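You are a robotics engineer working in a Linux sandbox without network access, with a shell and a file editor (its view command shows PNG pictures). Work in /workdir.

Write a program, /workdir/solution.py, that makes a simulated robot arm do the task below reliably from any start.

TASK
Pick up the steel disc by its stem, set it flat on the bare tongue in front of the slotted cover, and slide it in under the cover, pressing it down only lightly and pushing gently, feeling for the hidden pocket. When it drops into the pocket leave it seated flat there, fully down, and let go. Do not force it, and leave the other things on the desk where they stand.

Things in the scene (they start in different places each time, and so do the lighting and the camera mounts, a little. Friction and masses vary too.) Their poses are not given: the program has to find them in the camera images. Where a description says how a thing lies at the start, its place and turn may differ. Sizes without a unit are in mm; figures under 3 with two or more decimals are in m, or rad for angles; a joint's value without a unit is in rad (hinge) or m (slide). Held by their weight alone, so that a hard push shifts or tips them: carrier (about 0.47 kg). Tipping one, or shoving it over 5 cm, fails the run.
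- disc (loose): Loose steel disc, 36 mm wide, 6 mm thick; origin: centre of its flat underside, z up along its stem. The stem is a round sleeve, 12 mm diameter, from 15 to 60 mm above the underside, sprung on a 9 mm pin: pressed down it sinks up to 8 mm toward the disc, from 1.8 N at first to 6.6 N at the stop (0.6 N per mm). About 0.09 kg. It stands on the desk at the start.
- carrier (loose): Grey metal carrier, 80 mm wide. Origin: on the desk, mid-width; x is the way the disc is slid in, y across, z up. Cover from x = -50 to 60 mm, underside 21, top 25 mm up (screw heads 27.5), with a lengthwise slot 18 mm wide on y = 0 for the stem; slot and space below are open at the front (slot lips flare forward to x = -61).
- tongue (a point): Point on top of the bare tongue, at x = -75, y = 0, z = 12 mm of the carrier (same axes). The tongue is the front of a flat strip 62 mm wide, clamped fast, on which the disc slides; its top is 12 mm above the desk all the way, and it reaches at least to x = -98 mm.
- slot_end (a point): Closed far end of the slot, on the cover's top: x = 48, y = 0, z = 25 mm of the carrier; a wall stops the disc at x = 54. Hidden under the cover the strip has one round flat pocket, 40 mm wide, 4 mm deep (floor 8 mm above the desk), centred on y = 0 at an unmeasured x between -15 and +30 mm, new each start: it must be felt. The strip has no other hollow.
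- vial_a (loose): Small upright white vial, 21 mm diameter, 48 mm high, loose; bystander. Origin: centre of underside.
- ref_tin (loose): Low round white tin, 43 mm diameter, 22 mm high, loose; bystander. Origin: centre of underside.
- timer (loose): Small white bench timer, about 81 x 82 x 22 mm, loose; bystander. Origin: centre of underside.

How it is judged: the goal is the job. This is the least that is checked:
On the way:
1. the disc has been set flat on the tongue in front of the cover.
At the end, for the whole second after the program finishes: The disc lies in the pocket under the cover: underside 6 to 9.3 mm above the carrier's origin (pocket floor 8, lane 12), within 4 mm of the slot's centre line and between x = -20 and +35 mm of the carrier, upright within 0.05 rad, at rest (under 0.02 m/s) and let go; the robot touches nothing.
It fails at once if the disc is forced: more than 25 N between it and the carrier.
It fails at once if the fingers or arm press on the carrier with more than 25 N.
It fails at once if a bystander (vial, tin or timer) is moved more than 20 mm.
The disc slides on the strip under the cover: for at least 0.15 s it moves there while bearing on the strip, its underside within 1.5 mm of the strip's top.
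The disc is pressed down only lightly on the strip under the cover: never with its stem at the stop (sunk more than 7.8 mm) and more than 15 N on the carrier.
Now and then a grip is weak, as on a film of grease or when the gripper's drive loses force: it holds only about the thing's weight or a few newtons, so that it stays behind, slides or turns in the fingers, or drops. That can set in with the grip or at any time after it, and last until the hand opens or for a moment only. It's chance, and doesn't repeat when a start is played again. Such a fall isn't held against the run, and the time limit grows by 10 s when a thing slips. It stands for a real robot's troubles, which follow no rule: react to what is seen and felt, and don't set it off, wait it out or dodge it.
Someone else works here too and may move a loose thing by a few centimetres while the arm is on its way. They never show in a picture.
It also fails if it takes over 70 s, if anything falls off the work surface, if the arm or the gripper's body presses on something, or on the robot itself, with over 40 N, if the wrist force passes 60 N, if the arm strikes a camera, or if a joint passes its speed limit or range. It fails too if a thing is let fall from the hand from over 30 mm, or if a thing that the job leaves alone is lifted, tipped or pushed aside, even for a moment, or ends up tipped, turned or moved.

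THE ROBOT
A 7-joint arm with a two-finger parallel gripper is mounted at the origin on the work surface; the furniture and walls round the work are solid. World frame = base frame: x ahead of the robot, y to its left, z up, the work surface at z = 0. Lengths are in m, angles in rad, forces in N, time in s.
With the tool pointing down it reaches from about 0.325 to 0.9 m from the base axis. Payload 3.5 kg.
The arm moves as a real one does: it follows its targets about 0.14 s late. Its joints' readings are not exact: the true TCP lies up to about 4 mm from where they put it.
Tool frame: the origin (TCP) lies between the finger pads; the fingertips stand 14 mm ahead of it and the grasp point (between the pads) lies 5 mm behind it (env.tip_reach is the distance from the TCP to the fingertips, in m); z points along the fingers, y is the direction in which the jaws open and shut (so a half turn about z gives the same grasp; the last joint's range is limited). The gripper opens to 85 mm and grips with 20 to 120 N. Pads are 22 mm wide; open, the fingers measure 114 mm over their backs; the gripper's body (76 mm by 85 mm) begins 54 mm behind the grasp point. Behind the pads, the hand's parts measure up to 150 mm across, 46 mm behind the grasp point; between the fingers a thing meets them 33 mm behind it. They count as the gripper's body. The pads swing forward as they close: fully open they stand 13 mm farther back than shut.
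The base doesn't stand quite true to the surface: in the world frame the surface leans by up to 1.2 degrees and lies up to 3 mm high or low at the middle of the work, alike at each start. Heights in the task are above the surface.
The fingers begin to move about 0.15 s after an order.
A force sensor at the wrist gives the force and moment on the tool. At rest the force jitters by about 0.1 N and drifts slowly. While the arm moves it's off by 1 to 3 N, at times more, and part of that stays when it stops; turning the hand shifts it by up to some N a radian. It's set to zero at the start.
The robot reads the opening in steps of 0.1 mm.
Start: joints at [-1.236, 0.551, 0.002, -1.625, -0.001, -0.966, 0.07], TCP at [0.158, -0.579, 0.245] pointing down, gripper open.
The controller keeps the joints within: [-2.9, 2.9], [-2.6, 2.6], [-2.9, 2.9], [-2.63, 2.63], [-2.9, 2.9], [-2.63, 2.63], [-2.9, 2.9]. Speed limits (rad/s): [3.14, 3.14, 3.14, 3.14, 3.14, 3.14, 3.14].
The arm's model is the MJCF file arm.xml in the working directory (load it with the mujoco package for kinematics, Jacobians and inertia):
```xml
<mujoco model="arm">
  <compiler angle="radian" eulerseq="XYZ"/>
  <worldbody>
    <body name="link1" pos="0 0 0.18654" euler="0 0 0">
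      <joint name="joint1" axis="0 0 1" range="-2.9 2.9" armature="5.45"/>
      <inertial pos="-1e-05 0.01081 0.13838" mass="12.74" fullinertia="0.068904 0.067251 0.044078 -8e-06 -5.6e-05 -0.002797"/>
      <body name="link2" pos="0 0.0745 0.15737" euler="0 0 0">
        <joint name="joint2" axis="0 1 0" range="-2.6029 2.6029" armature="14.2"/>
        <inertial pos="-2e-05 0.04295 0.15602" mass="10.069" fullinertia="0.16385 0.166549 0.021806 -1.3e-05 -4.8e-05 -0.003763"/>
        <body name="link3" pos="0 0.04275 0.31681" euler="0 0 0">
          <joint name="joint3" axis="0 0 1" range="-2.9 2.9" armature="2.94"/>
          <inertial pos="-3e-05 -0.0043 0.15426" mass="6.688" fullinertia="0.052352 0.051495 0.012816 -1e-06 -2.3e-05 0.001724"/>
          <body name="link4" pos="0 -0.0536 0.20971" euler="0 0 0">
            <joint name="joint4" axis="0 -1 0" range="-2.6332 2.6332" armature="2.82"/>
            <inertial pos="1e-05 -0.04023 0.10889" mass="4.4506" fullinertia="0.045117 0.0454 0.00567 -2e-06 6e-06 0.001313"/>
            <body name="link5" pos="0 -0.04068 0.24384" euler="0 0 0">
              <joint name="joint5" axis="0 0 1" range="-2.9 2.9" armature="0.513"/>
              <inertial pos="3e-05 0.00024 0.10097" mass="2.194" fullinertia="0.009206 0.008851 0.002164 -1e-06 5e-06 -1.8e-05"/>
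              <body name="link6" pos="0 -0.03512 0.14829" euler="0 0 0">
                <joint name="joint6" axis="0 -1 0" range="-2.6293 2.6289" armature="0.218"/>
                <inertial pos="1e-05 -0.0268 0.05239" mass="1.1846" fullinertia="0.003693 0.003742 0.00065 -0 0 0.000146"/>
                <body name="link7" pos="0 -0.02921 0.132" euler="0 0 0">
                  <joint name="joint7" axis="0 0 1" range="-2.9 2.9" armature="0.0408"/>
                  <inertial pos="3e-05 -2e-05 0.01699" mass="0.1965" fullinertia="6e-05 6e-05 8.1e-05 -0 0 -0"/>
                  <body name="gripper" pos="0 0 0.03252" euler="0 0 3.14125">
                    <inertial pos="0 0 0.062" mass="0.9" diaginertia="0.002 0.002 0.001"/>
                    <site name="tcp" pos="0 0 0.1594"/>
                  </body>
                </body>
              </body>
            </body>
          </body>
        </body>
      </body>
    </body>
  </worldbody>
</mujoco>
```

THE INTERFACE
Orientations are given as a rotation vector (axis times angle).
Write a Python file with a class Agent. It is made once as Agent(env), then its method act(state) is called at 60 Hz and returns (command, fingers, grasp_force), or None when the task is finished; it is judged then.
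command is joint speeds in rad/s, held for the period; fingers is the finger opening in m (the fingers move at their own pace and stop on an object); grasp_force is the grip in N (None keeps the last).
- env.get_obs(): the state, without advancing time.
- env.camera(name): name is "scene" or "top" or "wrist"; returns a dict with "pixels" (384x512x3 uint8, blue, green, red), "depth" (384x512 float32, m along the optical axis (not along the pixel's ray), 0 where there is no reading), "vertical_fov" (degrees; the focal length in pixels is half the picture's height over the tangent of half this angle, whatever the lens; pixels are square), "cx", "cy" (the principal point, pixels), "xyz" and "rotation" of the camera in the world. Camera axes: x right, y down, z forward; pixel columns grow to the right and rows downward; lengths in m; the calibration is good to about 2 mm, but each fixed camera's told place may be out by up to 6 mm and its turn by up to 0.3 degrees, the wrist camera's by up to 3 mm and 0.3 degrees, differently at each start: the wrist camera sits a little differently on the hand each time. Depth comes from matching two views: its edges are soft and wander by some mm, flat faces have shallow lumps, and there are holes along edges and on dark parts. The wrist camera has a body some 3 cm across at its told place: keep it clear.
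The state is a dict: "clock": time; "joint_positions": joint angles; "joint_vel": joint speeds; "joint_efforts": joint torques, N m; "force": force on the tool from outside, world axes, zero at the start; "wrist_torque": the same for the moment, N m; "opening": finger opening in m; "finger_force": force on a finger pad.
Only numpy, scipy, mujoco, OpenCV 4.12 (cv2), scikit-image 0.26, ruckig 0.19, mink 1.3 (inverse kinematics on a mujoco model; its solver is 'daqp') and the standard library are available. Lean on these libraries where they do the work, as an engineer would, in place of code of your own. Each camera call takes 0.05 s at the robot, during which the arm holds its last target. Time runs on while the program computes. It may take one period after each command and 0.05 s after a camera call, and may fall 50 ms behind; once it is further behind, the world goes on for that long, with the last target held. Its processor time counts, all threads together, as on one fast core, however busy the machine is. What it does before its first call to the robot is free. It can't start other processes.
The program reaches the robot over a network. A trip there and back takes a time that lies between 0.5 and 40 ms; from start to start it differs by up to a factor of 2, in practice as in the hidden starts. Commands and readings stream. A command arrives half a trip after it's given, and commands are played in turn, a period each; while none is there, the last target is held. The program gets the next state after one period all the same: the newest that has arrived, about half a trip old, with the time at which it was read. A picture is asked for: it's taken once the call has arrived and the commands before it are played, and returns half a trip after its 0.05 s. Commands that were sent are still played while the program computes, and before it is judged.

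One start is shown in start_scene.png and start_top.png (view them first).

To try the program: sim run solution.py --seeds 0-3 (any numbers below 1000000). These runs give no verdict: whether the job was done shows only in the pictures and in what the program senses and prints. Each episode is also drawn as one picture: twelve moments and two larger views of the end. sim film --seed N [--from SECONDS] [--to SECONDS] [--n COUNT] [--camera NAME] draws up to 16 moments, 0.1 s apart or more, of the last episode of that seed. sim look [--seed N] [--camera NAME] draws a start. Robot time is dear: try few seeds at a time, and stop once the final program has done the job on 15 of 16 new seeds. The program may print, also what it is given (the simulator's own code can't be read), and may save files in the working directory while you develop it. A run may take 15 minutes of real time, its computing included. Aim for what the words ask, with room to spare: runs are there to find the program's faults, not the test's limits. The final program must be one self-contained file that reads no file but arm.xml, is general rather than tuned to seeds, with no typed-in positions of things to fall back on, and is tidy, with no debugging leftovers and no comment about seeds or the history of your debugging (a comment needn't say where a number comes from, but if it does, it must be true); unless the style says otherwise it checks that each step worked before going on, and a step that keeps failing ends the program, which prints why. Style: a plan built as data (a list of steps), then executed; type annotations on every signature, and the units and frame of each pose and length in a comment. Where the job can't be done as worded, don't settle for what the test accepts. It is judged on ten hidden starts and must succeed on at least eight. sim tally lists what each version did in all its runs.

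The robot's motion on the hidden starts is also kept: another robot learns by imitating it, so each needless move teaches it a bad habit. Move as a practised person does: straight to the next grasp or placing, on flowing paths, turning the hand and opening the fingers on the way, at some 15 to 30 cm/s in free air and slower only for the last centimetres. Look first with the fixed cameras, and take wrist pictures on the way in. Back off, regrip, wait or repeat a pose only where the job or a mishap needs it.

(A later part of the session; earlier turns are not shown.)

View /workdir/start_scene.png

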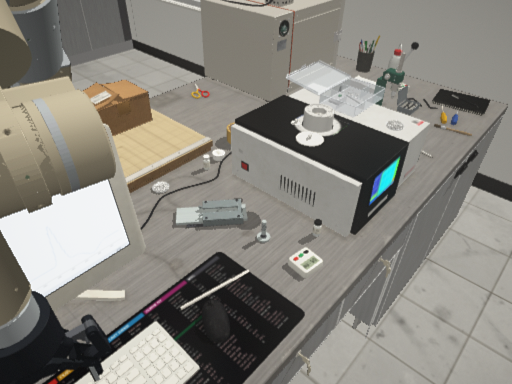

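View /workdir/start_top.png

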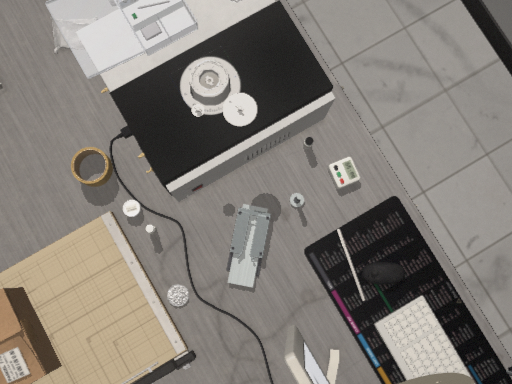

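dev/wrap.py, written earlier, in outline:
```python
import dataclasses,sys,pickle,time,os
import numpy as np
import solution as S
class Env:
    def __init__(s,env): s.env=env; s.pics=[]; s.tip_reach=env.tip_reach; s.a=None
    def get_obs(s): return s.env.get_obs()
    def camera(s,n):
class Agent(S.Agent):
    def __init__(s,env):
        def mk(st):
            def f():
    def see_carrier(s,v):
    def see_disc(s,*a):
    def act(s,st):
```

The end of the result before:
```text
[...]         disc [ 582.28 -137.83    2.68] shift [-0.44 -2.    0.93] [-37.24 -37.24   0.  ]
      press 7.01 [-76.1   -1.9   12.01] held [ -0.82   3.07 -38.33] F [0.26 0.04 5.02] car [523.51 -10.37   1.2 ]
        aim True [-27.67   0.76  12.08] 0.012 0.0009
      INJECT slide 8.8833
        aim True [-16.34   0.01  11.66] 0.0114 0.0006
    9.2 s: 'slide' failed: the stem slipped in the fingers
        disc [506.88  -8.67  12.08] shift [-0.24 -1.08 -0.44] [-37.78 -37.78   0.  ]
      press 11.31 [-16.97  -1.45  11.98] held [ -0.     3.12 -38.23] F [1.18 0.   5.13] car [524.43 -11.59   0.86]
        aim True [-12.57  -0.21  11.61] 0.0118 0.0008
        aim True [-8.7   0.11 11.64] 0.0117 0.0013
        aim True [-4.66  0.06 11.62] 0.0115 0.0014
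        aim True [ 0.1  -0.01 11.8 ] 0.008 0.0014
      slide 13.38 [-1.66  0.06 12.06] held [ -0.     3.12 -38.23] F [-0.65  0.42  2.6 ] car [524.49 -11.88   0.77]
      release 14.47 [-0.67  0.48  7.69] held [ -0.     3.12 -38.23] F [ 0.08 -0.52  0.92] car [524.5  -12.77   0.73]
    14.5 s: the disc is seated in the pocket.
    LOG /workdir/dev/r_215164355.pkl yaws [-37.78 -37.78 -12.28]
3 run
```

```bash
cd /workdir; sed -i 's/tipped on the pocket.s edge it stands 1.5 mm higher or more\./tipped on the pocket'"'"'s edge, its stem stands higher./' solution.py; sed -n '1,/^class Arm/p' solution.py; python - <<'E'
import ast,re
s=open('/workdir/solution.py').read();t=ast.parse(s)
for n in ast.walk(t):
    if isinstance(n,ast.FunctionDef):
        if n.returns is None or any(a.annotation is None and a.arg!='self' for a in n.args.args): print('unannotated',n.name)
        if len(re.findall(r'\b'+n.name+r'\b',s))<2: print('unused',n.name)
for n in t.body:
    if isinstance(n,ast.Assign) and len(re.findall(r'\b'+n.targets[0].id+r'\b',s))<2: print('unused',n.targets[0].id)
print(len(s.splitlines()))
E
```

```text
"""Pick the steel disc up by its stem, slide it under the carrier's cover and seat it in the pocket.

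Units: m, rad, N, s. Frames:
  world    the robot's base, as the joint readings place it
  desk     z up from the desk's surface, x and y next to the world's
  carrier  origin on the desk at mid-width, x the way in, z up
  disc     origin at the centre of the underside, z up the stem
  hand     origin at the TCP, x toward the wrist camera, y along the jaws, z up the held stem;
           the gripper stands along z too, unless it leans about y to keep clear of a wall
"""
from __future__ import annotations

from collections import Counter, deque
from dataclasses import dataclass
from typing import Any, Callable, Iterator

import cv2
import mujoco
import numpy as np
from scipy import ndimage
from scipy.spatial.distance import cdist
from scipy.spatial.transform import Rotation

cv2.setNumThreads(1)

Array = np.ndarray
Motion = Iterator[None]  # yields once for each control period

# The robot.
PERIOD = 1 / 60  # s
START_JOINTS = np.array([-1.236, 0.551, 0.002, -1.625, -0.001, -0.966, 0.07])  # rad, the first target
JOINT_LIMITS = np.array([2.9, 2.6, 2.9, 2.63, 2.9, 2.63, 2.9]) - 0.05  # rad
JOINT_SPEED = 2.2  # rad/s, the most that is commanded
ACCELERATION = 0.8  # m/s^2 along a path
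TOOL_TO_HAND = np.diag([1.0, -1.0, -1.0])
# Upright cylinders that enclose the gripper: x, y, z of the underside, radius (m, hand frame, no lean).
GRIPPER_SHAPE = np.array([
    [0.0, 0.020, -0.014, 0.013], [0.0, -0.020, -0.014, 0.013],  # fingertips
    [0.0, 0.030, 0.005, 0.014], [0.0, -0.030, 0.005, 0.014],  # fingers
    [0.0, 0.052, 0.020, 0.017], [0.0, -0.052, 0.020, 0.017],  # knuckles
    [0.0, 0.0, 0.059, 0.044],  # body
    [0.082, 0.013, 0.105, 0.019],  # camera
])

# The disc (m, disc frame).
DISC_RADIUS = 0.018
DISC_THICKNESS = 0.006
HUB_RADIUS = 0.0082  # the dark collar at the stem's foot, measured in wrist pictures
STEM_RADIUS = 0.006
STEM_TOP = 0.060

# The carrier (m, carrier frame).
COVER_X = (-0.050, 0.060)
COVER_TOP = 0.025
COVER_UNDERSIDE = 0.021
COVER_THICKNESS = COVER_TOP - COVER_UNDERSIDE
HALF_WIDTH = 0.040
SLOT_HALF_WIDTH = 0.009
SLOT_END_X = 0.048
STRIP_HALF_WIDTH = 0.031
TONGUE_END_X = -0.098
LANE_Z = 0.012
POCKET_Z = 0.008
POCKET_X = (-0.015, 0.030)

# How the job is done.
GRIP_Z = 0.044  # m, disc frame: the TCP on the stem
HOVER_Z = 0.105  # m, disc frame: the TCP with the fingertips clear of the stem
SEARCH_Z = 0.17  # m, desk frame: the TCP when looking for a lost disc
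CARRY_Z = 0.040  # m, desk frame: the underside of the carried disc, clear of the cover's screws
SET_DOWN_X = -0.078  # m, carrier frame: on the tongue, the rim clear of the slot's lips
FEEL_X = (POCKET_X[0] - 0.006, POCKET_X[1] + 0.005)  # m, carrier frame: the stretch that is felt along
LOOK_EVERY = 0.014  # m of feeling from one wrist picture to the next
LOOK_EVERY_TIPPED = 0.004  # m; let go under the cover, the disc may have tipped in, and then no drop is felt
SINK = 0.0055  # m that the stem is pressed down while sliding: more than the pocket's depth, short of the stop
GRIP_YAWS = np.arange(-2.75, 0.6, 0.05)  # rad, world: within the last joint's range ahead of the robot
LEANS = (0.0, 0.17, 0.3)  # rad toward the wrist camera, for a disc that stands close to a wall
LEAN_COST = 0.0015  # m^2 per rad, weighed against the square of the clearance that is lacking
SLIDE_YAWS = np.arange(-1.0, 0.5, 0.05)  # rad, carrier frame: the wrist camera sees the cover past the fingers
OPEN = 0.030  # m between the pads
GRIP_FORCE = 50.0  # N
PRESS_FORCE = 3.0  # N, the least that shows the spring is loaded
DROP_FORCE = 1.4  # N, the fall that counts as a drop; a whole one eases the spring by 2.4 N
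BUMP_FORCE = 9.0  # N
FREE_SPEED = 0.28  # m/s
CARRY_SPEED = 0.20  # m/s
NEAR_SPEED = 0.10  # m/s
SLIDE_SPEED = 0.05  # m/s, where there can be no pocket
TOUCH_SPEED = 0.024  # m/s
FEEL_SPEED = 0.012  # m/s
MAX_FAILURES = 4  # of any one step


class StepFailed(Exception):
    """A step's check did not pass."""


@dataclass(frozen=True)
class Pose:
    """A frame within another: origin in m, and rotation matrix."""

    pos: Array
    rot: Array

    @staticmethod
    def flat(x: float = 0.0, y: float = 0.0, z: float = 0.0, yaw: float = 0.0) -> Pose:
        """Shifted by x, y, z (m) and turned by yaw (rad) about z."""
        c, s = np.cos(yaw), np.sin(yaw)
        return Pose(np.array([x, y, z]), np.array([[c, -s, 0.0], [s, c, 0.0], [0.0, 0.0, 1.0]]))

    @staticmethod
    def pitched(angle: float) -> Pose:
        """Turned by `angle` (rad) about y."""
        return Pose(np.zeros(3), Rotation.from_rotvec([0.0, angle, 0.0]).as_matrix())

    @staticmethod
    def along(pos: Array, up: Array, yaw: float = 0.0) -> Pose:
        """At `pos` (m), turned by yaw (rad) about z, then tilted the shortest way that brings z along `up`."""
        up = up / np.linalg.norm(up)
        axis = np.array([-up[1], up[0], 0.0]) / np.sinc(np.arccos(min(up[2], 1.0)) / np.pi)
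        return Pose(np.asarray(pos, float), Rotation.from_rotvec(axis).as_matrix() @ Pose.flat(yaw=yaw).rot)

    @property
    def up(self) -> Array:
        return self.rot[:, 2]

    @property
    def yaw(self) -> float:
        return float(np.arctan2(self.rot[1, 0] - self.rot[0, 1], self.rot[0, 0] + self.rot[1, 1]))

    def __matmul__(self, other: Pose) -> Pose:
        return Pose(self.outer(other.pos), self.rot @ other.rot)

    def inverse(self) -> Pose:
        return Pose(-self.pos @ self.rot, self.rot.T)

    def outer(self, points: Any) -> Array:
        """Points of this frame, in the outer frame."""
        return np.asarray(points) @ self.rot.T + self.pos

    def inner(self, points: Any) -> Array:
        """Points of the outer frame, in this frame."""
        return (np.asarray(points) - self.pos) @ self.rot


# ---------------------------------------------------------------- seeing


class View:
    """One picture: its points (m, world), and their heights above the desk that it shows."""

    def __init__(self, picture: dict[str, Any], roughness: float) -> None:
        """roughness: the scatter of the desk's points, in m."""
        self.camera = Pose(picture["xyz"], Rotation.from_rotvec(picture["rotation"]).as_matrix())  # world
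        self.grey = np.log(cv2.cvtColor(picture["pixels"], cv2.COLOR_BGR2GRAY).astype(np.float32) + 10)
        depth = picture["depth"]
        depth = np.where(depth > 0, depth, cv2.medianBlur(depth, 3))
        depth = np.where(depth > 0, depth, np.float32(np.nan))
        self.focal = depth.shape[0] / 2 / np.tan(np.radians(picture["vertical_fov"]) / 2)  # pixels
        self.centre = np.array([picture["cx"], picture["cy"]])  # pixels
        across = ((np.arange(depth.shape[1]) - self.centre[0]) / self.focal).astype(np.float32)
        down = ((np.arange(depth.shape[0]) - self.centre[1]) / self.focal).astype(np.float32)
        seen = cv2.merge([depth * across, depth * down[:, None], depth])
        self.points = cv2.transform(seen, np.c_[self.camera.rot, self.camera.pos])
        self.desk = fit_desk(self.points[::8, ::8].reshape(-1, 3), roughness)  # world
        self.height = self.points @ self.desk.up.astype(np.float32) - np.float32(self.desk.up @ self.desk.pos)

    def sample(self, image: Array, points: Array) -> Array:
        """The image's values where the points (m, world, rows x columns x 3) would show; NaN outside."""
        seen = self.camera.inner(points)
        pixels = (seen[..., :2] / seen[..., 2:] * self.focal + self.centre).astype(np.float32)
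        return cv2.remap(image, pixels, None, cv2.INTER_LINEAR, borderValue=np.nan)

    def between(self, low: float, high: float, stride: int = 1) -> Array:
        """The points (m, world) between two heights above the desk."""
        height = self.height[::stride, ::stride]
        return self.points[::stride, ::stride][(height > low) & (height < high)].astype(float)


def fit_desk(points: Array, roughness: float) -> Pose:
    """The desk frame (world): the plane near z = 0 that holds the most points (m, world)."""
    points = points[np.abs(points[:, 2]) < 0.025].astype(float)
    if len(points) < 100:
        raise StepFailed("the camera does not see the desk")
    basis, z = np.c_[points[:, :2], np.ones(len(points))], points[:, 2]
    triples = np.random.default_rng(0).integers(len(points), size=(80, 3))
    planes = (np.linalg.pinv(basis[triples]) @ z[triples][..., None])[..., 0]
    plane = planes[np.argmax((np.abs(planes @ basis.T - z) < roughness).sum(axis=1))]
    for _ in range(3):
        close = np.abs(basis @ plane - z) < 1.5 * roughness
        plane = np.linalg.lstsq(basis[close], z[close], rcond=None)[0]
    return Pose.along(np.array([0.0, 0.0, plane[2]]), np.array([-plane[0], -plane[1], 1.0]))


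def match_carrier(view: View, near: Array, radius: float, yaws: Array) -> Pose | None:
    """The carrier (world), roughly: the best match of its relief within `radius` of `near` (m, world)."""
    cell, half = 0.004, 27  # m; cells from the template's middle to its edge
    cells = int(radius / cell) + half
    size = 2 * cells + 1
    centre = view.desk.inner(near)[:2]
    points = view.desk.inner(view.between(-0.012, 0.04, 1 if view.camera.pos[2] > 0.6 else 2))
    index = np.rint((points[:, :2] - centre) / cell).astype(int) + cells
    inside = ((index >= 0) & (index < size)).all(axis=1)
    index, z = index[inside] @ [size, 1], points[inside, 2]
    count = np.bincount(index, minlength=size * size)
    relief = np.bincount(index, z, size * size) / np.maximum(count, 1)
    likeness = [(1.5 * np.exp(-((relief - level) / 0.007) ** 2) - 0.5) * (count > 0)
                for level in (COVER_TOP, LANE_Z, 0.0)]
    scene = np.stack(likeness, axis=-1).reshape(size, size, 3).astype(np.float32)
    grid = np.moveaxis(np.mgrid[-half:half + 1, -half:half + 1], 0, -1) * cell
    best_score, best = 150.0, None  # a score counts the cells that agree
    for yaw in yaws:
        x, y = np.moveaxis(grid @ Pose.flat(yaw=yaw).rot[:2, :2], -1, 0)
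        y = np.abs(y)
        slot = (x < SLOT_END_X) & (y < SLOT_HALF_WIDTH)
        cover = (x > COVER_X[0]) & (x < COVER_X[1]) & (y < HALF_WIDTH) & ~slot
        strip = (x > TONGUE_END_X) & (x < SLOT_END_X) & (y < STRIP_HALF_WIDTH) & ~cover
        beside = (x > TONGUE_END_X) & (x < COVER_X[1]) & (y > HALF_WIDTH) & (y < HALF_WIDTH + 0.012)
        template = np.stack([cover, strip, 0.5 * beside], axis=-1).astype(np.float32)
        _, score, _, (column, row) = cv2.minMaxLoc(cv2.matchTemplate(scene, template, cv2.TM_CCORR))
        if score > best_score:
            place = centre + (np.array([row, column]) + half - cells) * cell
            best_score, best = score, view.desk @ Pose.flat(*place, yaw=yaw)
    return best


def cover_edges() -> tuple[Array, Array, Array]:
    """Points on the cover's top edges, their outward normals and their walls' depths (m, carrier frame)."""
    runs = [((SLOT_END_X, -0.005), (SLOT_END_X, 0.005), (-1, 0), COVER_THICKNESS)]
    for side in (-1, 1):
        runs += [((-0.045, side * HALF_WIDTH), (0.055, side * HALF_WIDTH), (0, side), COVER_TOP),
                 ((-0.042, side * SLOT_HALF_WIDTH), (0.043, side * SLOT_HALF_WIDTH), (0, -side), COVER_THICKNESS),
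                 ((COVER_X[0], side * 0.019), (COVER_X[0], side * 0.037), (-1, 0), COVER_THICKNESS),
                 ((COVER_X[1], side * 0.002), (COVER_X[1], side * 0.035), (1, 0), COVER_TOP)]
    rows = np.array([[*point, COVER_TOP, *normal, 0.0, wall] for start, end, normal, wall in runs
                     for point in np.linspace(start, end, int(np.hypot(*np.subtract(end, start)) / 0.002))])
    return rows[:, :3], rows[:, 3:6], rows[:, 6]


COVER_EDGES = cover_edges()


def fit_carrier(view: View, carrier: Pose) -> Pose | None:
    """The carrier (world), finely: its cover's edges laid onto the steps in a close depth picture."""
    edge, normal, wall = COVER_EDGES
    rough = view.desk.inverse() @ carrier
    carrier = view.desk @ Pose.flat(*rough.pos[:2], yaw=rough.yaw)
    for span in (0.008, 0.005, 0.004):  # m to each side of an edge
        offsets = np.linspace(-span, span, 33)
        profile = view.sample(view.height, carrier.outer(edge[:, None] + offsets[:, None] * normal[:, None]))
        top, foot = profile[:, :2].mean(axis=1), profile[:, -2:].mean(axis=1)
        clean = (np.abs(top - COVER_TOP) < 0.004) & (top - foot > 0.008) & (profile.max(axis=1) < 0.031)
        _, along = np.unique(edge[clean & (normal[:, 1] != 0), 1], return_counts=True)
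        if (along >= 4).sum() < 3 or (clean & (normal[:, 0] != 0)).sum() < 5:  # three long edges and an end
            return None
        at, out, drop = edge[clean], normal[clean], (top - foot)[clean]
        above = np.clip((profile[clean] - foot[clean, None]) / drop[:, None] * 4 - 1.5, 0, 1)
        found = offsets[0] + (above.sum(axis=1) - 0.5) * (offsets[1] - offsets[0])
        # Where a wall faces the camera, the half-way height shows outside the edge.
        sight = carrier.inner(view.camera.pos) - at
        found -= np.maximum((sight * out).sum(axis=1) / sight[:, 2], 0) * np.minimum(drop / 2, wall[clean])
        rates = np.c_[out[:, :2], at[:, 0] * out[:, 1] - at[:, 1] * out[:, 0], np.ones(len(at))]
        weight = np.ones(len(at))
        for _ in range(4):
            shift = np.linalg.lstsq(rates * weight[:, None], found * weight, rcond=None)[0]
            weight = 1 / np.hypot(1, (found - rates @ shift) / 0.0008)
        carrier = carrier @ Pose.flat(*shift[:2], yaw=shift[2])
    if np.any(np.abs(shift) > [0.001, 0.001, 0.01, 0.0015]):  # it has not settled, or the widths are wrong
        return None
    return carrier @ Pose.flat(z=float(np.median(top[clean])) - COVER_TOP)


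def find_circle(view: View, disc: Pose, radius: float, blur: float, span: float, arc: float) -> tuple[Pose, float]:
    """The disc (world) shifted by up to `span` (m) to fit a circle on its face, and the circle's contrast (0 to 1).

    Brightness is compared `blur` (m) inside and outside `radius` (m); a negative blur finds a dark circle.
    Only the part within `arc` (rad) of the disc's x axis is looked at.
    """
    steps = np.linspace(-span, span, 41)
    shifts = np.stack(np.meshgrid(steps, steps, [DISC_THICKNESS]), axis=-1).reshape(-1, 1, 3)
    angles = np.linspace(-arc, arc, 24)
    ring = np.c_[np.cos(angles), np.sin(angles), np.zeros(len(angles))]
    bright, dark = (view.sample(view.grey, disc.outer(shifts + ring * (radius + side * blur))) for side in (-1, 1))
    contrast = np.tanh(np.nan_to_num(bright - dark) / 0.25).mean(axis=1)
    best = contrast > contrast.max() - 0.02
    return disc @ Pose.flat(*shifts[best, 0, :2].mean(axis=0)), float(contrast.max())


def spot_disc(view: View) -> Pose | None:
    """The disc (world) from afar: a narrow peak in the relief with a dark hub and a bright ring about its foot."""
    relief = cv2.blur(np.nan_to_num(view.height, nan=0.01), (3, 3))
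    ground = cv2.morphologyEx(relief, cv2.MORPH_OPEN, np.ones((13, 13), np.uint8))
    labels, _ = ndimage.label((relief - ground > 0.018) & (relief < 0.085) & (np.abs(ground) < 0.02))
    best_contrast, best = 0.6, None
    for label, box in enumerate(ndimage.find_objects(labels), 1):
        points = view.points[box][(labels[box] == label) & np.isfinite(view.height[box])]
        if len(points) >= 4:
            guess = view.desk @ Pose.flat(*view.desk.inner(points.mean(axis=0))[:2])
            disc, rim = find_circle(view, guess, DISC_RADIUS, 0.003, 0.012, 3.0)
            _, hub = find_circle(view, disc, HUB_RADIUS + 0.001, -0.003, 0.001, 3.0)
            if rim + hub > best_contrast:
                best_contrast, best = rim + hub, disc
    return best


def find_stem(view: View, hand: Pose, near: Array, radius: float) -> Pose | None:
    """The standing disc (world) in a wrist picture: the slim stem nearest to `near`, within `radius` (m, world)."""
    points = view.between(0.034, 0.11)
    x, y, z = hand.inner(points).T
    own = (z > 0.032) | ((z > -0.02) & (np.abs(y) > 0.010) & (np.abs(x) < 0.03))
    points = view.desk.inner(points[~own & (np.linalg.norm(points[:, :2] - near[:2], axis=1) < radius + 0.03)])
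    if len(points) < 20:
        return None
    cells = tuple(((points[:, :2] - points[:, :2].min(axis=0)) / 0.002).astype(int).T)
    count = np.zeros(np.max(cells, axis=1) + 1)
    np.add.at(count, cells, 1)
    labels, total = ndimage.label(ndimage.binary_dilation(count >= 3))
    stems = []
    for label in range(1, total + 1):
        blob = points[labels[cells] == label]
        top = np.percentile(blob[:, 2], 90)
        cap = blob[blob[:, 2] > top - 0.002]
        if len(cap) < 15 or not STEM_TOP - 0.005 < top < STEM_TOP + COVER_TOP + 0.006:
            continue
        # A round cap has twice its points' spread as its radius, whichever way it is measured.
        radii = 2 * np.sqrt(np.abs(np.linalg.eigvalsh(np.cov(cap[:, :2].T))))
        stem = view.desk @ Pose.flat(*cap[:, :2].mean(axis=0), np.median(cap[:, 2]) - STEM_TOP)
        if np.all(np.abs(radii - STEM_RADIUS) < 0.0025) and np.linalg.norm((stem.pos - near)[:2]) < radius:
            stems.append(stem)
    return min(stems, key=lambda stem: np.linalg.norm(stem.pos - near), default=None)


def find_pads(view: View, hand: Pose) -> float:
    """The y (m, hand frame) at which the wrist camera sees the middle between the wide-open pads."""
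    x, y, z = hand.inner(view.between(0.1, 0.5)).T
    y = y[(np.abs(x) < 0.02) & (np.abs(z) < 0.012) & (np.abs(y) < 0.06)]
    if min((y > 0).sum(), (y < 0).sum()) < 50:
        return 0.0
    return float(np.percentile(y[y > 0], 15) + np.percentile(y[y < 0], 85)) / 2


def find_face(view: View, hand: Pose, held: Array, below: float) -> Pose | None:
    """The held disc (world), last known at `held` (m, hand frame), moved up or down to where its face is seen.

    Points higher than `below` (m above the desk) are left out.
    """
    x, y, z = (hand.inner(view.between(-0.01, below)) - held).T
    radius = np.hypot(x, y)
    face = z[(x > 0) & (radius > 0.0095) & (radius < 0.015) & (z < 0.024)]
    if len(face) < 15 or np.mean(np.abs(face - np.median(face)) < 0.002) < 0.5:
        return None
    return hand @ Pose.flat(*held[:2], held[2] + np.median(face) - DISC_THICKNESS)


def find_hub(view: View, disc: Pose) -> Pose | None:
    """The disc (world), finely: centred on the dark collar on its face, by the side that the camera sees."""
    x, y, _ = disc.inner(view.camera.pos)
    disc, contrast = find_circle(view, disc @ Pose.flat(yaw=np.arctan2(y, x)), HUB_RADIUS, -0.0007, 0.005, 1.7)
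    return disc if contrast > 0.6 else None


def choose_yaw(obstacles: Array, places: Array, yaws: Array, wanted: float, lean: float) -> tuple[float, float]:
    """Of `yaws` (rad, world), one near `wanted` that keeps the gripper clear with its TCP at `places` (m, world).

    lean (rad) is the gripper's tilt toward its camera. Returns the yaw and its cost (m^2).
    """
    cell, size, room = 0.004, 100, 0.03  # m, cells, m of clearance beyond which more is of no use
    corner = places[:, :2].mean(axis=0) - cell * size / 2
    index = np.rint((obstacles[:, :2] - corner) / cell).astype(int)
    inside = ((index >= 0) & (index < size)).all(axis=1)
    relief = np.zeros((size, size), np.float32)
    np.maximum.at(relief, tuple(index[inside].T), obstacles[inside, 2])
    relief = cv2.morphologyEx(relief, cv2.MORPH_CLOSE, np.ones((5, 5), np.uint8))
    cost = (0.006 * (yaws - wanted)) ** 2
    for (x, y, z), radius in zip(Pose.pitched(lean).outer(GRIPPER_SHAPE[:, :3]), GRIPPER_SHAPE[:, 3]):
        free = (relief < places[:, 2].min() + z - 0.005).astype(np.uint8)
        distance = cv2.distanceTransform(free, cv2.DIST_L2, 5) - cv2.distanceTransform(1 - free, cv2.DIST_L2, 5)
        offsets = np.c_[x * np.cos(yaws) - y * np.sin(yaws), x * np.sin(yaws) + y * np.cos(yaws)]
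        centres = (places[:, None, :2] + offsets - corner) / cell
        clear = ndimage.map_coordinates(distance, np.moveaxis(centres, -1, 0), order=1).min(axis=0) * cell - radius
        cost += np.maximum(room - clear, 0) ** 2
    return float(yaws[np.argmin(cost)]), float(cost.min())


# ---------------------------------------------------------------- moving

Leg = tuple[Pose, float]  # a hand pose (world), and the speed (m/s) on the way to it


class Arm:
unused __matmul__
unused act
904
```

```bash
cd /workdir; sim run solution.py --seeds 300-315 | grep -v "printed:\|drawn"; sim tally | tail -25; python - <<'E'
import cv2,glob,numpy as np
im=[cv2.resize(cv2.imread(sorted(glob.glob(f'pics/film_*_{s}.png'))[-1])[675:,:600][90:370,130:430],(390,364)) for s in range(300,316)]
cv2.imwrite('dev/b.png',np.vstack([np.hstack(im[i:i+4]) for i in range(0,16,4)]))
E
```

View /workdir/dev/b.png

```text
seed 300: ran (11.99 s, 0.31 s of it while the program computed)
  peaks (forces smoothed over 0.04 s; joint_speed as a share of its limit): {'wrist_N': 4.86, 'joint_speed': 0.16}; upsets: ['disc was moved 15 mm at 2.2 s']
    10.6 s: the disc is seated in the pocket.
seed 301: ran (15.82 s, 0.32 s of it while the program computed)
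  peaks (forces smoothed over 0.04 s; joint_speed as a share of its limit): {'wrist_N': 4.28, 'joint_speed': 0.43}; upsets: ['disc was moved 23 mm at 2.3 s']
    14.4 s: the disc is seated in the pocket.
seed 302: ran (12.24 s, 0.31 s of it while the program computed)
  peaks (forces smoothed over 0.04 s; joint_speed as a share of its limit): {'wrist_N': 4.59, 'joint_speed': 0.17}; upsets: ['disc was moved 35 mm at 2.2 s']
    10.9 s: the disc is seated in the pocket.
seed 303: ran (14.8 s, 0.33 s of it while the program computed)
  peaks (forces smoothed over 0.04 s; joint_speed as a share of its limit): {'wrist_N': 4.73, 'joint_speed': 0.16}
    13.4 s: the disc is seated in the pocket.
seed 304: ran (12.39 s, 0.29 s of it while the program computed)
  peaks (forces smoothed over 0.04 s; joint_speed as a share of its limit): {'wrist_N': 4.91, 'joint_speed': 0.15}
    11.0 s: the disc is seated in the pocket.
seed 305: ran (13.08 s, 0.33 s of it while the program computed)
  peaks (forces smoothed over 0.04 s; joint_speed as a share of its limit): {'wrist_N': 4.37, 'joint_speed': 0.15}; upsets: ['disc was moved 32 mm at 2.0 s']
    11.7 s: the disc is seated in the pocket.
seed 306: stopped at 4.19 s: the force at the wrist passed 60 N (4.19 s, 0.29 s of it while the program computed)
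  peaks (forces smoothed over 0.04 s; joint_speed as a share of its limit): {'wrist_N': 60.82, 'joint_speed': 0.15}; upsets: ['disc was moved 31 mm at 1.8 s']
seed 307: ran (12.92 s, 0.27 s of it while the program computed)
  peaks (forces smoothed over 0.04 s; joint_speed as a share of its limit): {'wrist_N': 4.72, 'joint_speed': 0.17}
    11.5 s: the disc is seated in the pocket.
seed 308: ran (15.83 s, 0.33 s of it while the program computed)
  peaks (forces smoothed over 0.04 s; joint_speed as a share of its limit): {'wrist_N': 4.98, 'joint_speed': 0.16}; upsets: ['disc was moved 21 mm at 2.1 s']
    14.4 s: the disc is seated in the pocket.
seed 309: ran (12.14 s, 0.35 s of it while the program computed)
  peaks (forces smoothed over 0.04 s; joint_speed as a share of its limit): {'wrist_N': 4.67, 'joint_speed': 0.16}
    10.8 s: the disc is seated in the pocket.
seed 310: ran (12.42 s, 0.29 s of it while the program computed)
  peaks (forces smoothed over 0.04 s; joint_speed as a share of its limit): {'wrist_N': 4.76, 'joint_speed': 0.16}
    11.0 s: the disc is seated in the pocket.
seed 311: ran (14.62 s, 0.31 s of it while the program computed)
  peaks (forces smoothed over 0.04 s; joint_speed as a share of its limit): {'wrist_N': 4.93, 'joint_speed': 0.17}
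    13.2 s: the disc is seated in the pocket.
seed 312: ran (14.05 s, 0.35 s of it while the program computed)
  peaks (forces smoothed over 0.04 s; joint_speed as a share of its limit): {'wrist_N': 4.92, 'joint_speed': 0.16}; upsets: ['disc was moved 31 mm at 2.6 s']
    12.7 s: the disc is seated in the pocket.
seed 313: ran (14.27 s, 0.33 s of it while the program computed)
  peaks (forces smoothed over 0.04 s; joint_speed as a share of its limit): {'wrist_N': 4.67, 'joint_speed': 0.16}; upsets: ['disc was moved 16 mm at 2.0 s']
    12.9 s: the disc is seated in the pocket.
seed 314: ran (14.27 s, 0.31 s of it while the program computed)
  peaks (forces smoothed over 0.04 s; joint_speed as a share of its limit): {'wrist_N': 4.39, 'joint_speed': 0.16}; upsets: ['disc was moved 18 mm at 2.2 s']
    12.9 s: the disc is seated in the pocket.
seed 315: ran (15.57 s, 0.31 s of it while the program computed)
  peaks (forces smoothed over 0.04 s; joint_speed as a share of its limit): {'wrist_N': 4.23, 'joint_speed': 0.17}
    14.2 s: the disc is seated in the pocket.
16 run
versions 1-5: 20 runs
version 6, dev/wrap.py: 2 runs, on seeds 5,7; peak wrist force 5 N, highest fall 0 mm, largest shift of a thing to be left alone 0 mm
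version 7, dev/wrap.py: 10 runs, on seeds 10-19; peak wrist force 5 N, highest fall 0 mm, largest shift of a thing to be left alone 0 mm
version 8, dev/inj_lift.py: 1 runs, on seeds 20; peak wrist force 4 N, highest fall 0 mm, largest shift of a thing to be left alone 0 mm
version 9, dev/inj_slide.py: 5 runs, on seeds 13-14,19,21; peak wrist force 5 N, highest fall 1 mm, largest shift of a thing to be left alone 0 mm
version 10, dev/inj_carry.py: 1 runs, on seeds 22; peak wrist force 5 N, highest fall 4 mm, largest shift of a thing to be left alone 0 mm
version 11, dev/inj_press.py: 1 runs, on seeds 23; peak wrist force 5 N, highest fall 9 mm, largest shift of a thing to be left alone 0 mm
version 12, solution.py: 16 runs, on seeds 100-115; peak wrist force 41 N, highest fall 0 mm, largest shift of a thing to be left alone 0 mm
version 13, dev/w2.py: 1 runs, on seeds 102; peak wrist force 32 N, highest fall 0 mm, largest shift of a thing to be left alone 0 mm
version 14, dev/wrap.py: 1 runs, on seeds 102; peak wrist force 5 N, highest fall 0 mm, largest shift of a thing to be left alone 0 mm
version 15, dev/w3.py: 2 runs, on seeds 5,11; peak wrist force 5 N, highest fall 0 mm, largest shift of a thing to be left alone 0 mm
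version 16, solution.py: 16 runs, on seeds 200-215; peak wrist force 5 N, highest fall 0 mm, largest shift of a thing to be left alone 0 mm
version 17, solution.py as it stands: 16 runs, on seeds 300-315; peak wrist force 61 N, highest fall 0 mm, largest shift of a thing to be left alone 0 mm
```

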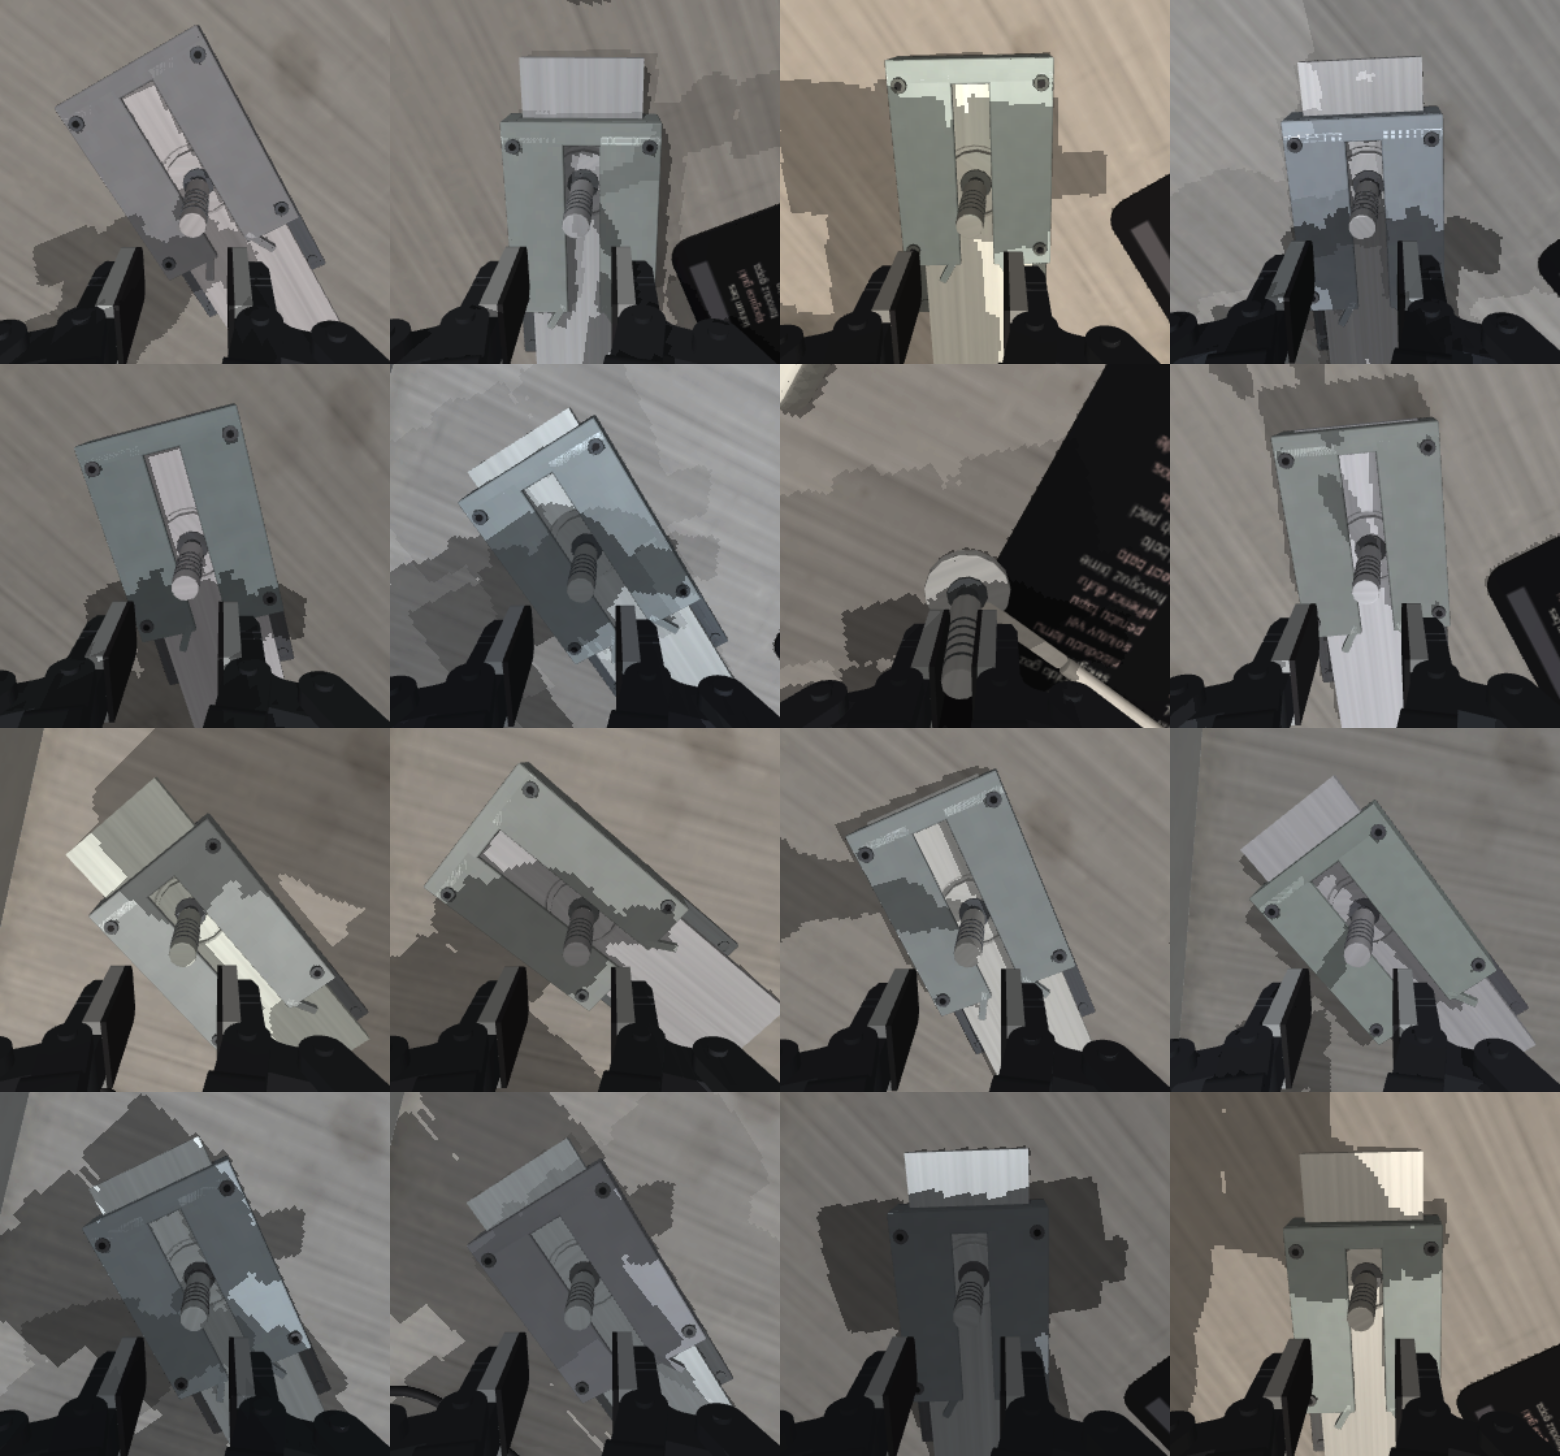

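```bash
cd /workdir; sim film --seed 306 --from 3.0 --to 4.19 --n 12 --camera wrist; cat > dev/w4.py <<'E'
import sys,pickle
sys.path.insert(0,'/workdir/dev')
import wrap,numpy as np
class Agent(wrap.Agent):
    n=0
    def act(s,st):
        r=super().act(st); s.n+=1
        if st['clock']>3.2 and s.n%3==0: print('%.2f'%st['clock'],s.step,s.hand.pos*1e3,s.arm.target.pos*1e3,st['force'],round(st['opening'],4),round(st['finger_force']))
        return None if st['clock']>4.6 else r
E
sim run dev/w4.py --seeds 306 | grep -v drawn
```

```text
picture: /workdir/pics/part_2_306.png
seed 306: stopped at 4.23 s: the force at the wrist passed 60 N (4.23 s, 0.33 s of it while the program computed)
  peaks (forces smoothed over 0.04 s; joint_speed as a share of its limit): {'wrist_N': 60.92, 'joint_speed': 0.15}; upsets: ['disc was moved 31 mm at 1.9 s']
  printed:
        disc [ 510.59 -271.2     3.61] shift [-35.41 -14.01   6.39] [-31.51 -31.51   0.  ]
        disc [ 511.47 -271.73    4.45] shift [ 0.88 -0.53  0.85] [-31.51 -31.51   0.  ]
    3.24 reach [ 509.87 -270.69   81.7 ] [ 510.36 -270.24   64.25] [-0.34 -0.2   1.14] 0.03 0
    3.29 reach [ 509.84 -270.58   76.32] [ 510.53 -270.47   59.35] [-1.11  0.81  1.03] 0.03 0
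    3.34 reach [ 510.03 -270.47   71.08] [ 510.7  -270.69   54.9 ] [-0.73  1.28  0.38] 0.03 0
    3.39 reach [ 510.26 -270.58   66.05] [ 510.82 -270.85   51.48] [-0.87 -0.08  0.36] 0.03 0
    3.44 grip [ 510.45 -270.77   61.15] [ 510.9  -270.94   49.45] [-0.04  0.04  0.15] 0.03 0
    3.49 grip [ 510.46 -270.91   56.57] [ 510.93 -270.98   48.63] [ 0.62  0.73 -0.2 ] 0.03 0
    3.54 grip [ 510.34 -270.93   52.73] [ 510.93 -270.99   48.45] [0.24 0.49 0.01] 0.03 0
    3.59 grip [ 510.27 -270.91   50.04] [ 510.93 -270.99   48.44] [ 0.27 -0.09 -0.75] 0.03 0
    3.64 grip [ 510.37 -270.97   48.67] [ 510.93 -270.99   48.44] [-0.23 -0.14 -1.06] 0.0276 0
    3.69 grip [ 510.65 -271.12   48.35] [ 510.93 -270.99   48.44] [-0.29 -0.41 -0.23] 0.0204 0
    3.74 grip [ 510.93 -271.32   48.54] [ 510.93 -270.99   48.44] [-0.56 -2.19 -0.14] 0.013 2
    3.79 grip [ 511.2  -271.17   48.58] [ 510.93 -270.99   48.44] [0.28 0.88 0.06] 0.0104 49
    3.84 lift [ 511.28 -271.04   48.45] [ 510.93 -270.99   48.46] [-0.19  0.44  1.48] 0.0104 49
    3.89 lift [ 511.28 -271.08   48.53] [ 510.93 -270.99   48.65] [ 0.58  1.51 -0.24] 0.0104 49
    3.94 lift [ 511.3  -271.04   48.49] [ 510.93 -270.96   49.45] [0.01 0.73 1.62] 0.0104 49
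    3.99 lift [ 511.29 -271.06   48.52] [ 510.91 -270.91   51.38] [0.14 1.3  0.55] 0.0104 49
    4.04 lift [ 511.3  -271.05   48.54] [ 510.89 -270.83   54.66] [ 0.09  0.65 -0.12] 0.0104 49
    4.09 lift [ 511.22 -270.99   48.7 ] [ 510.87 -270.71   58.99] [ 0.91 -0.76 -8.82] 0.0104 49
    4.14 lift [ 511.01 -270.89   49.1 ] [ 510.86 -270.67   60.57] [  3.11  -4.04 -27.63] 0.0104 48
    4.19 lift [ 510.59 -270.66   49.74] [ 510.86 -270.67   60.47] [  5.94 -10.99 -58.52] 0.0103 48
1 run
```

View /workdir/pics/part_2_306.png

View /workdir/pics/film_74_306.png

```bash
cd /workdir; ls pics | grep 306; sim film --seed 306 --from 1.5 --to 2.6 --n 4 --camera top
```

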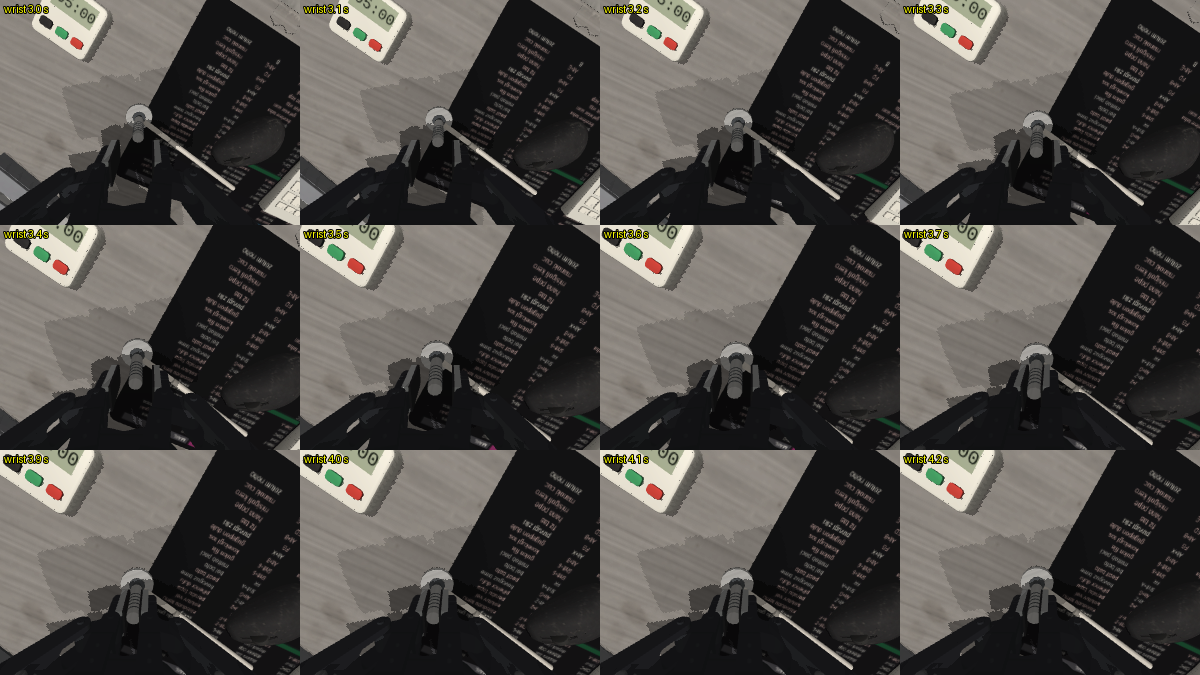

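```text
The path /workdir/pics/film_74_306.png does not exist. Please provide a valid path.
```

```text
film_92_306.png
film_93_306.png
part_2_306.png
picture: /workdir/pics/part_3_306.png
```

```bash
cd /workdir; python - <<'E'
import cv2,numpy as np
a=cv2.imread('pics/part_3_306.png');w=a.shape[1]//4
f=cv2.imread('pics/film_93_306.png')[675:,:600][220:360,220:380]
o=[cv2.resize(a[int(.42*a.shape[0]):int(.75*a.shape[0]),i*w+int(.55*w):i*w+int(.8*w)],(500,500),interpolation=cv2.INTER_CUBIC) for i in(0,2)]
cv2.imwrite('dev/b.png',np.hstack(o+[cv2.resize(f,(570,500),interpolation=cv2.INTER_CUBIC)]))
E
rm -rf __pycache__; ls
```

View /workdir/dev/b.png

```text
arm.xml
dev
pics
solution.py
start_scene.png
start_top.png
```

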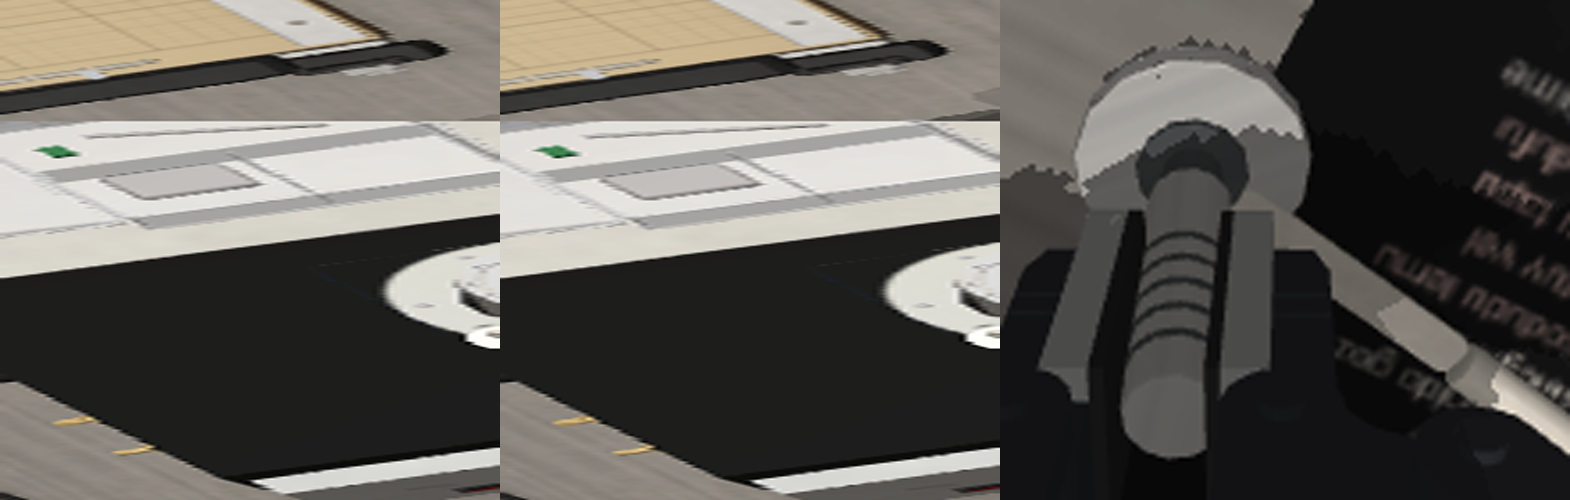

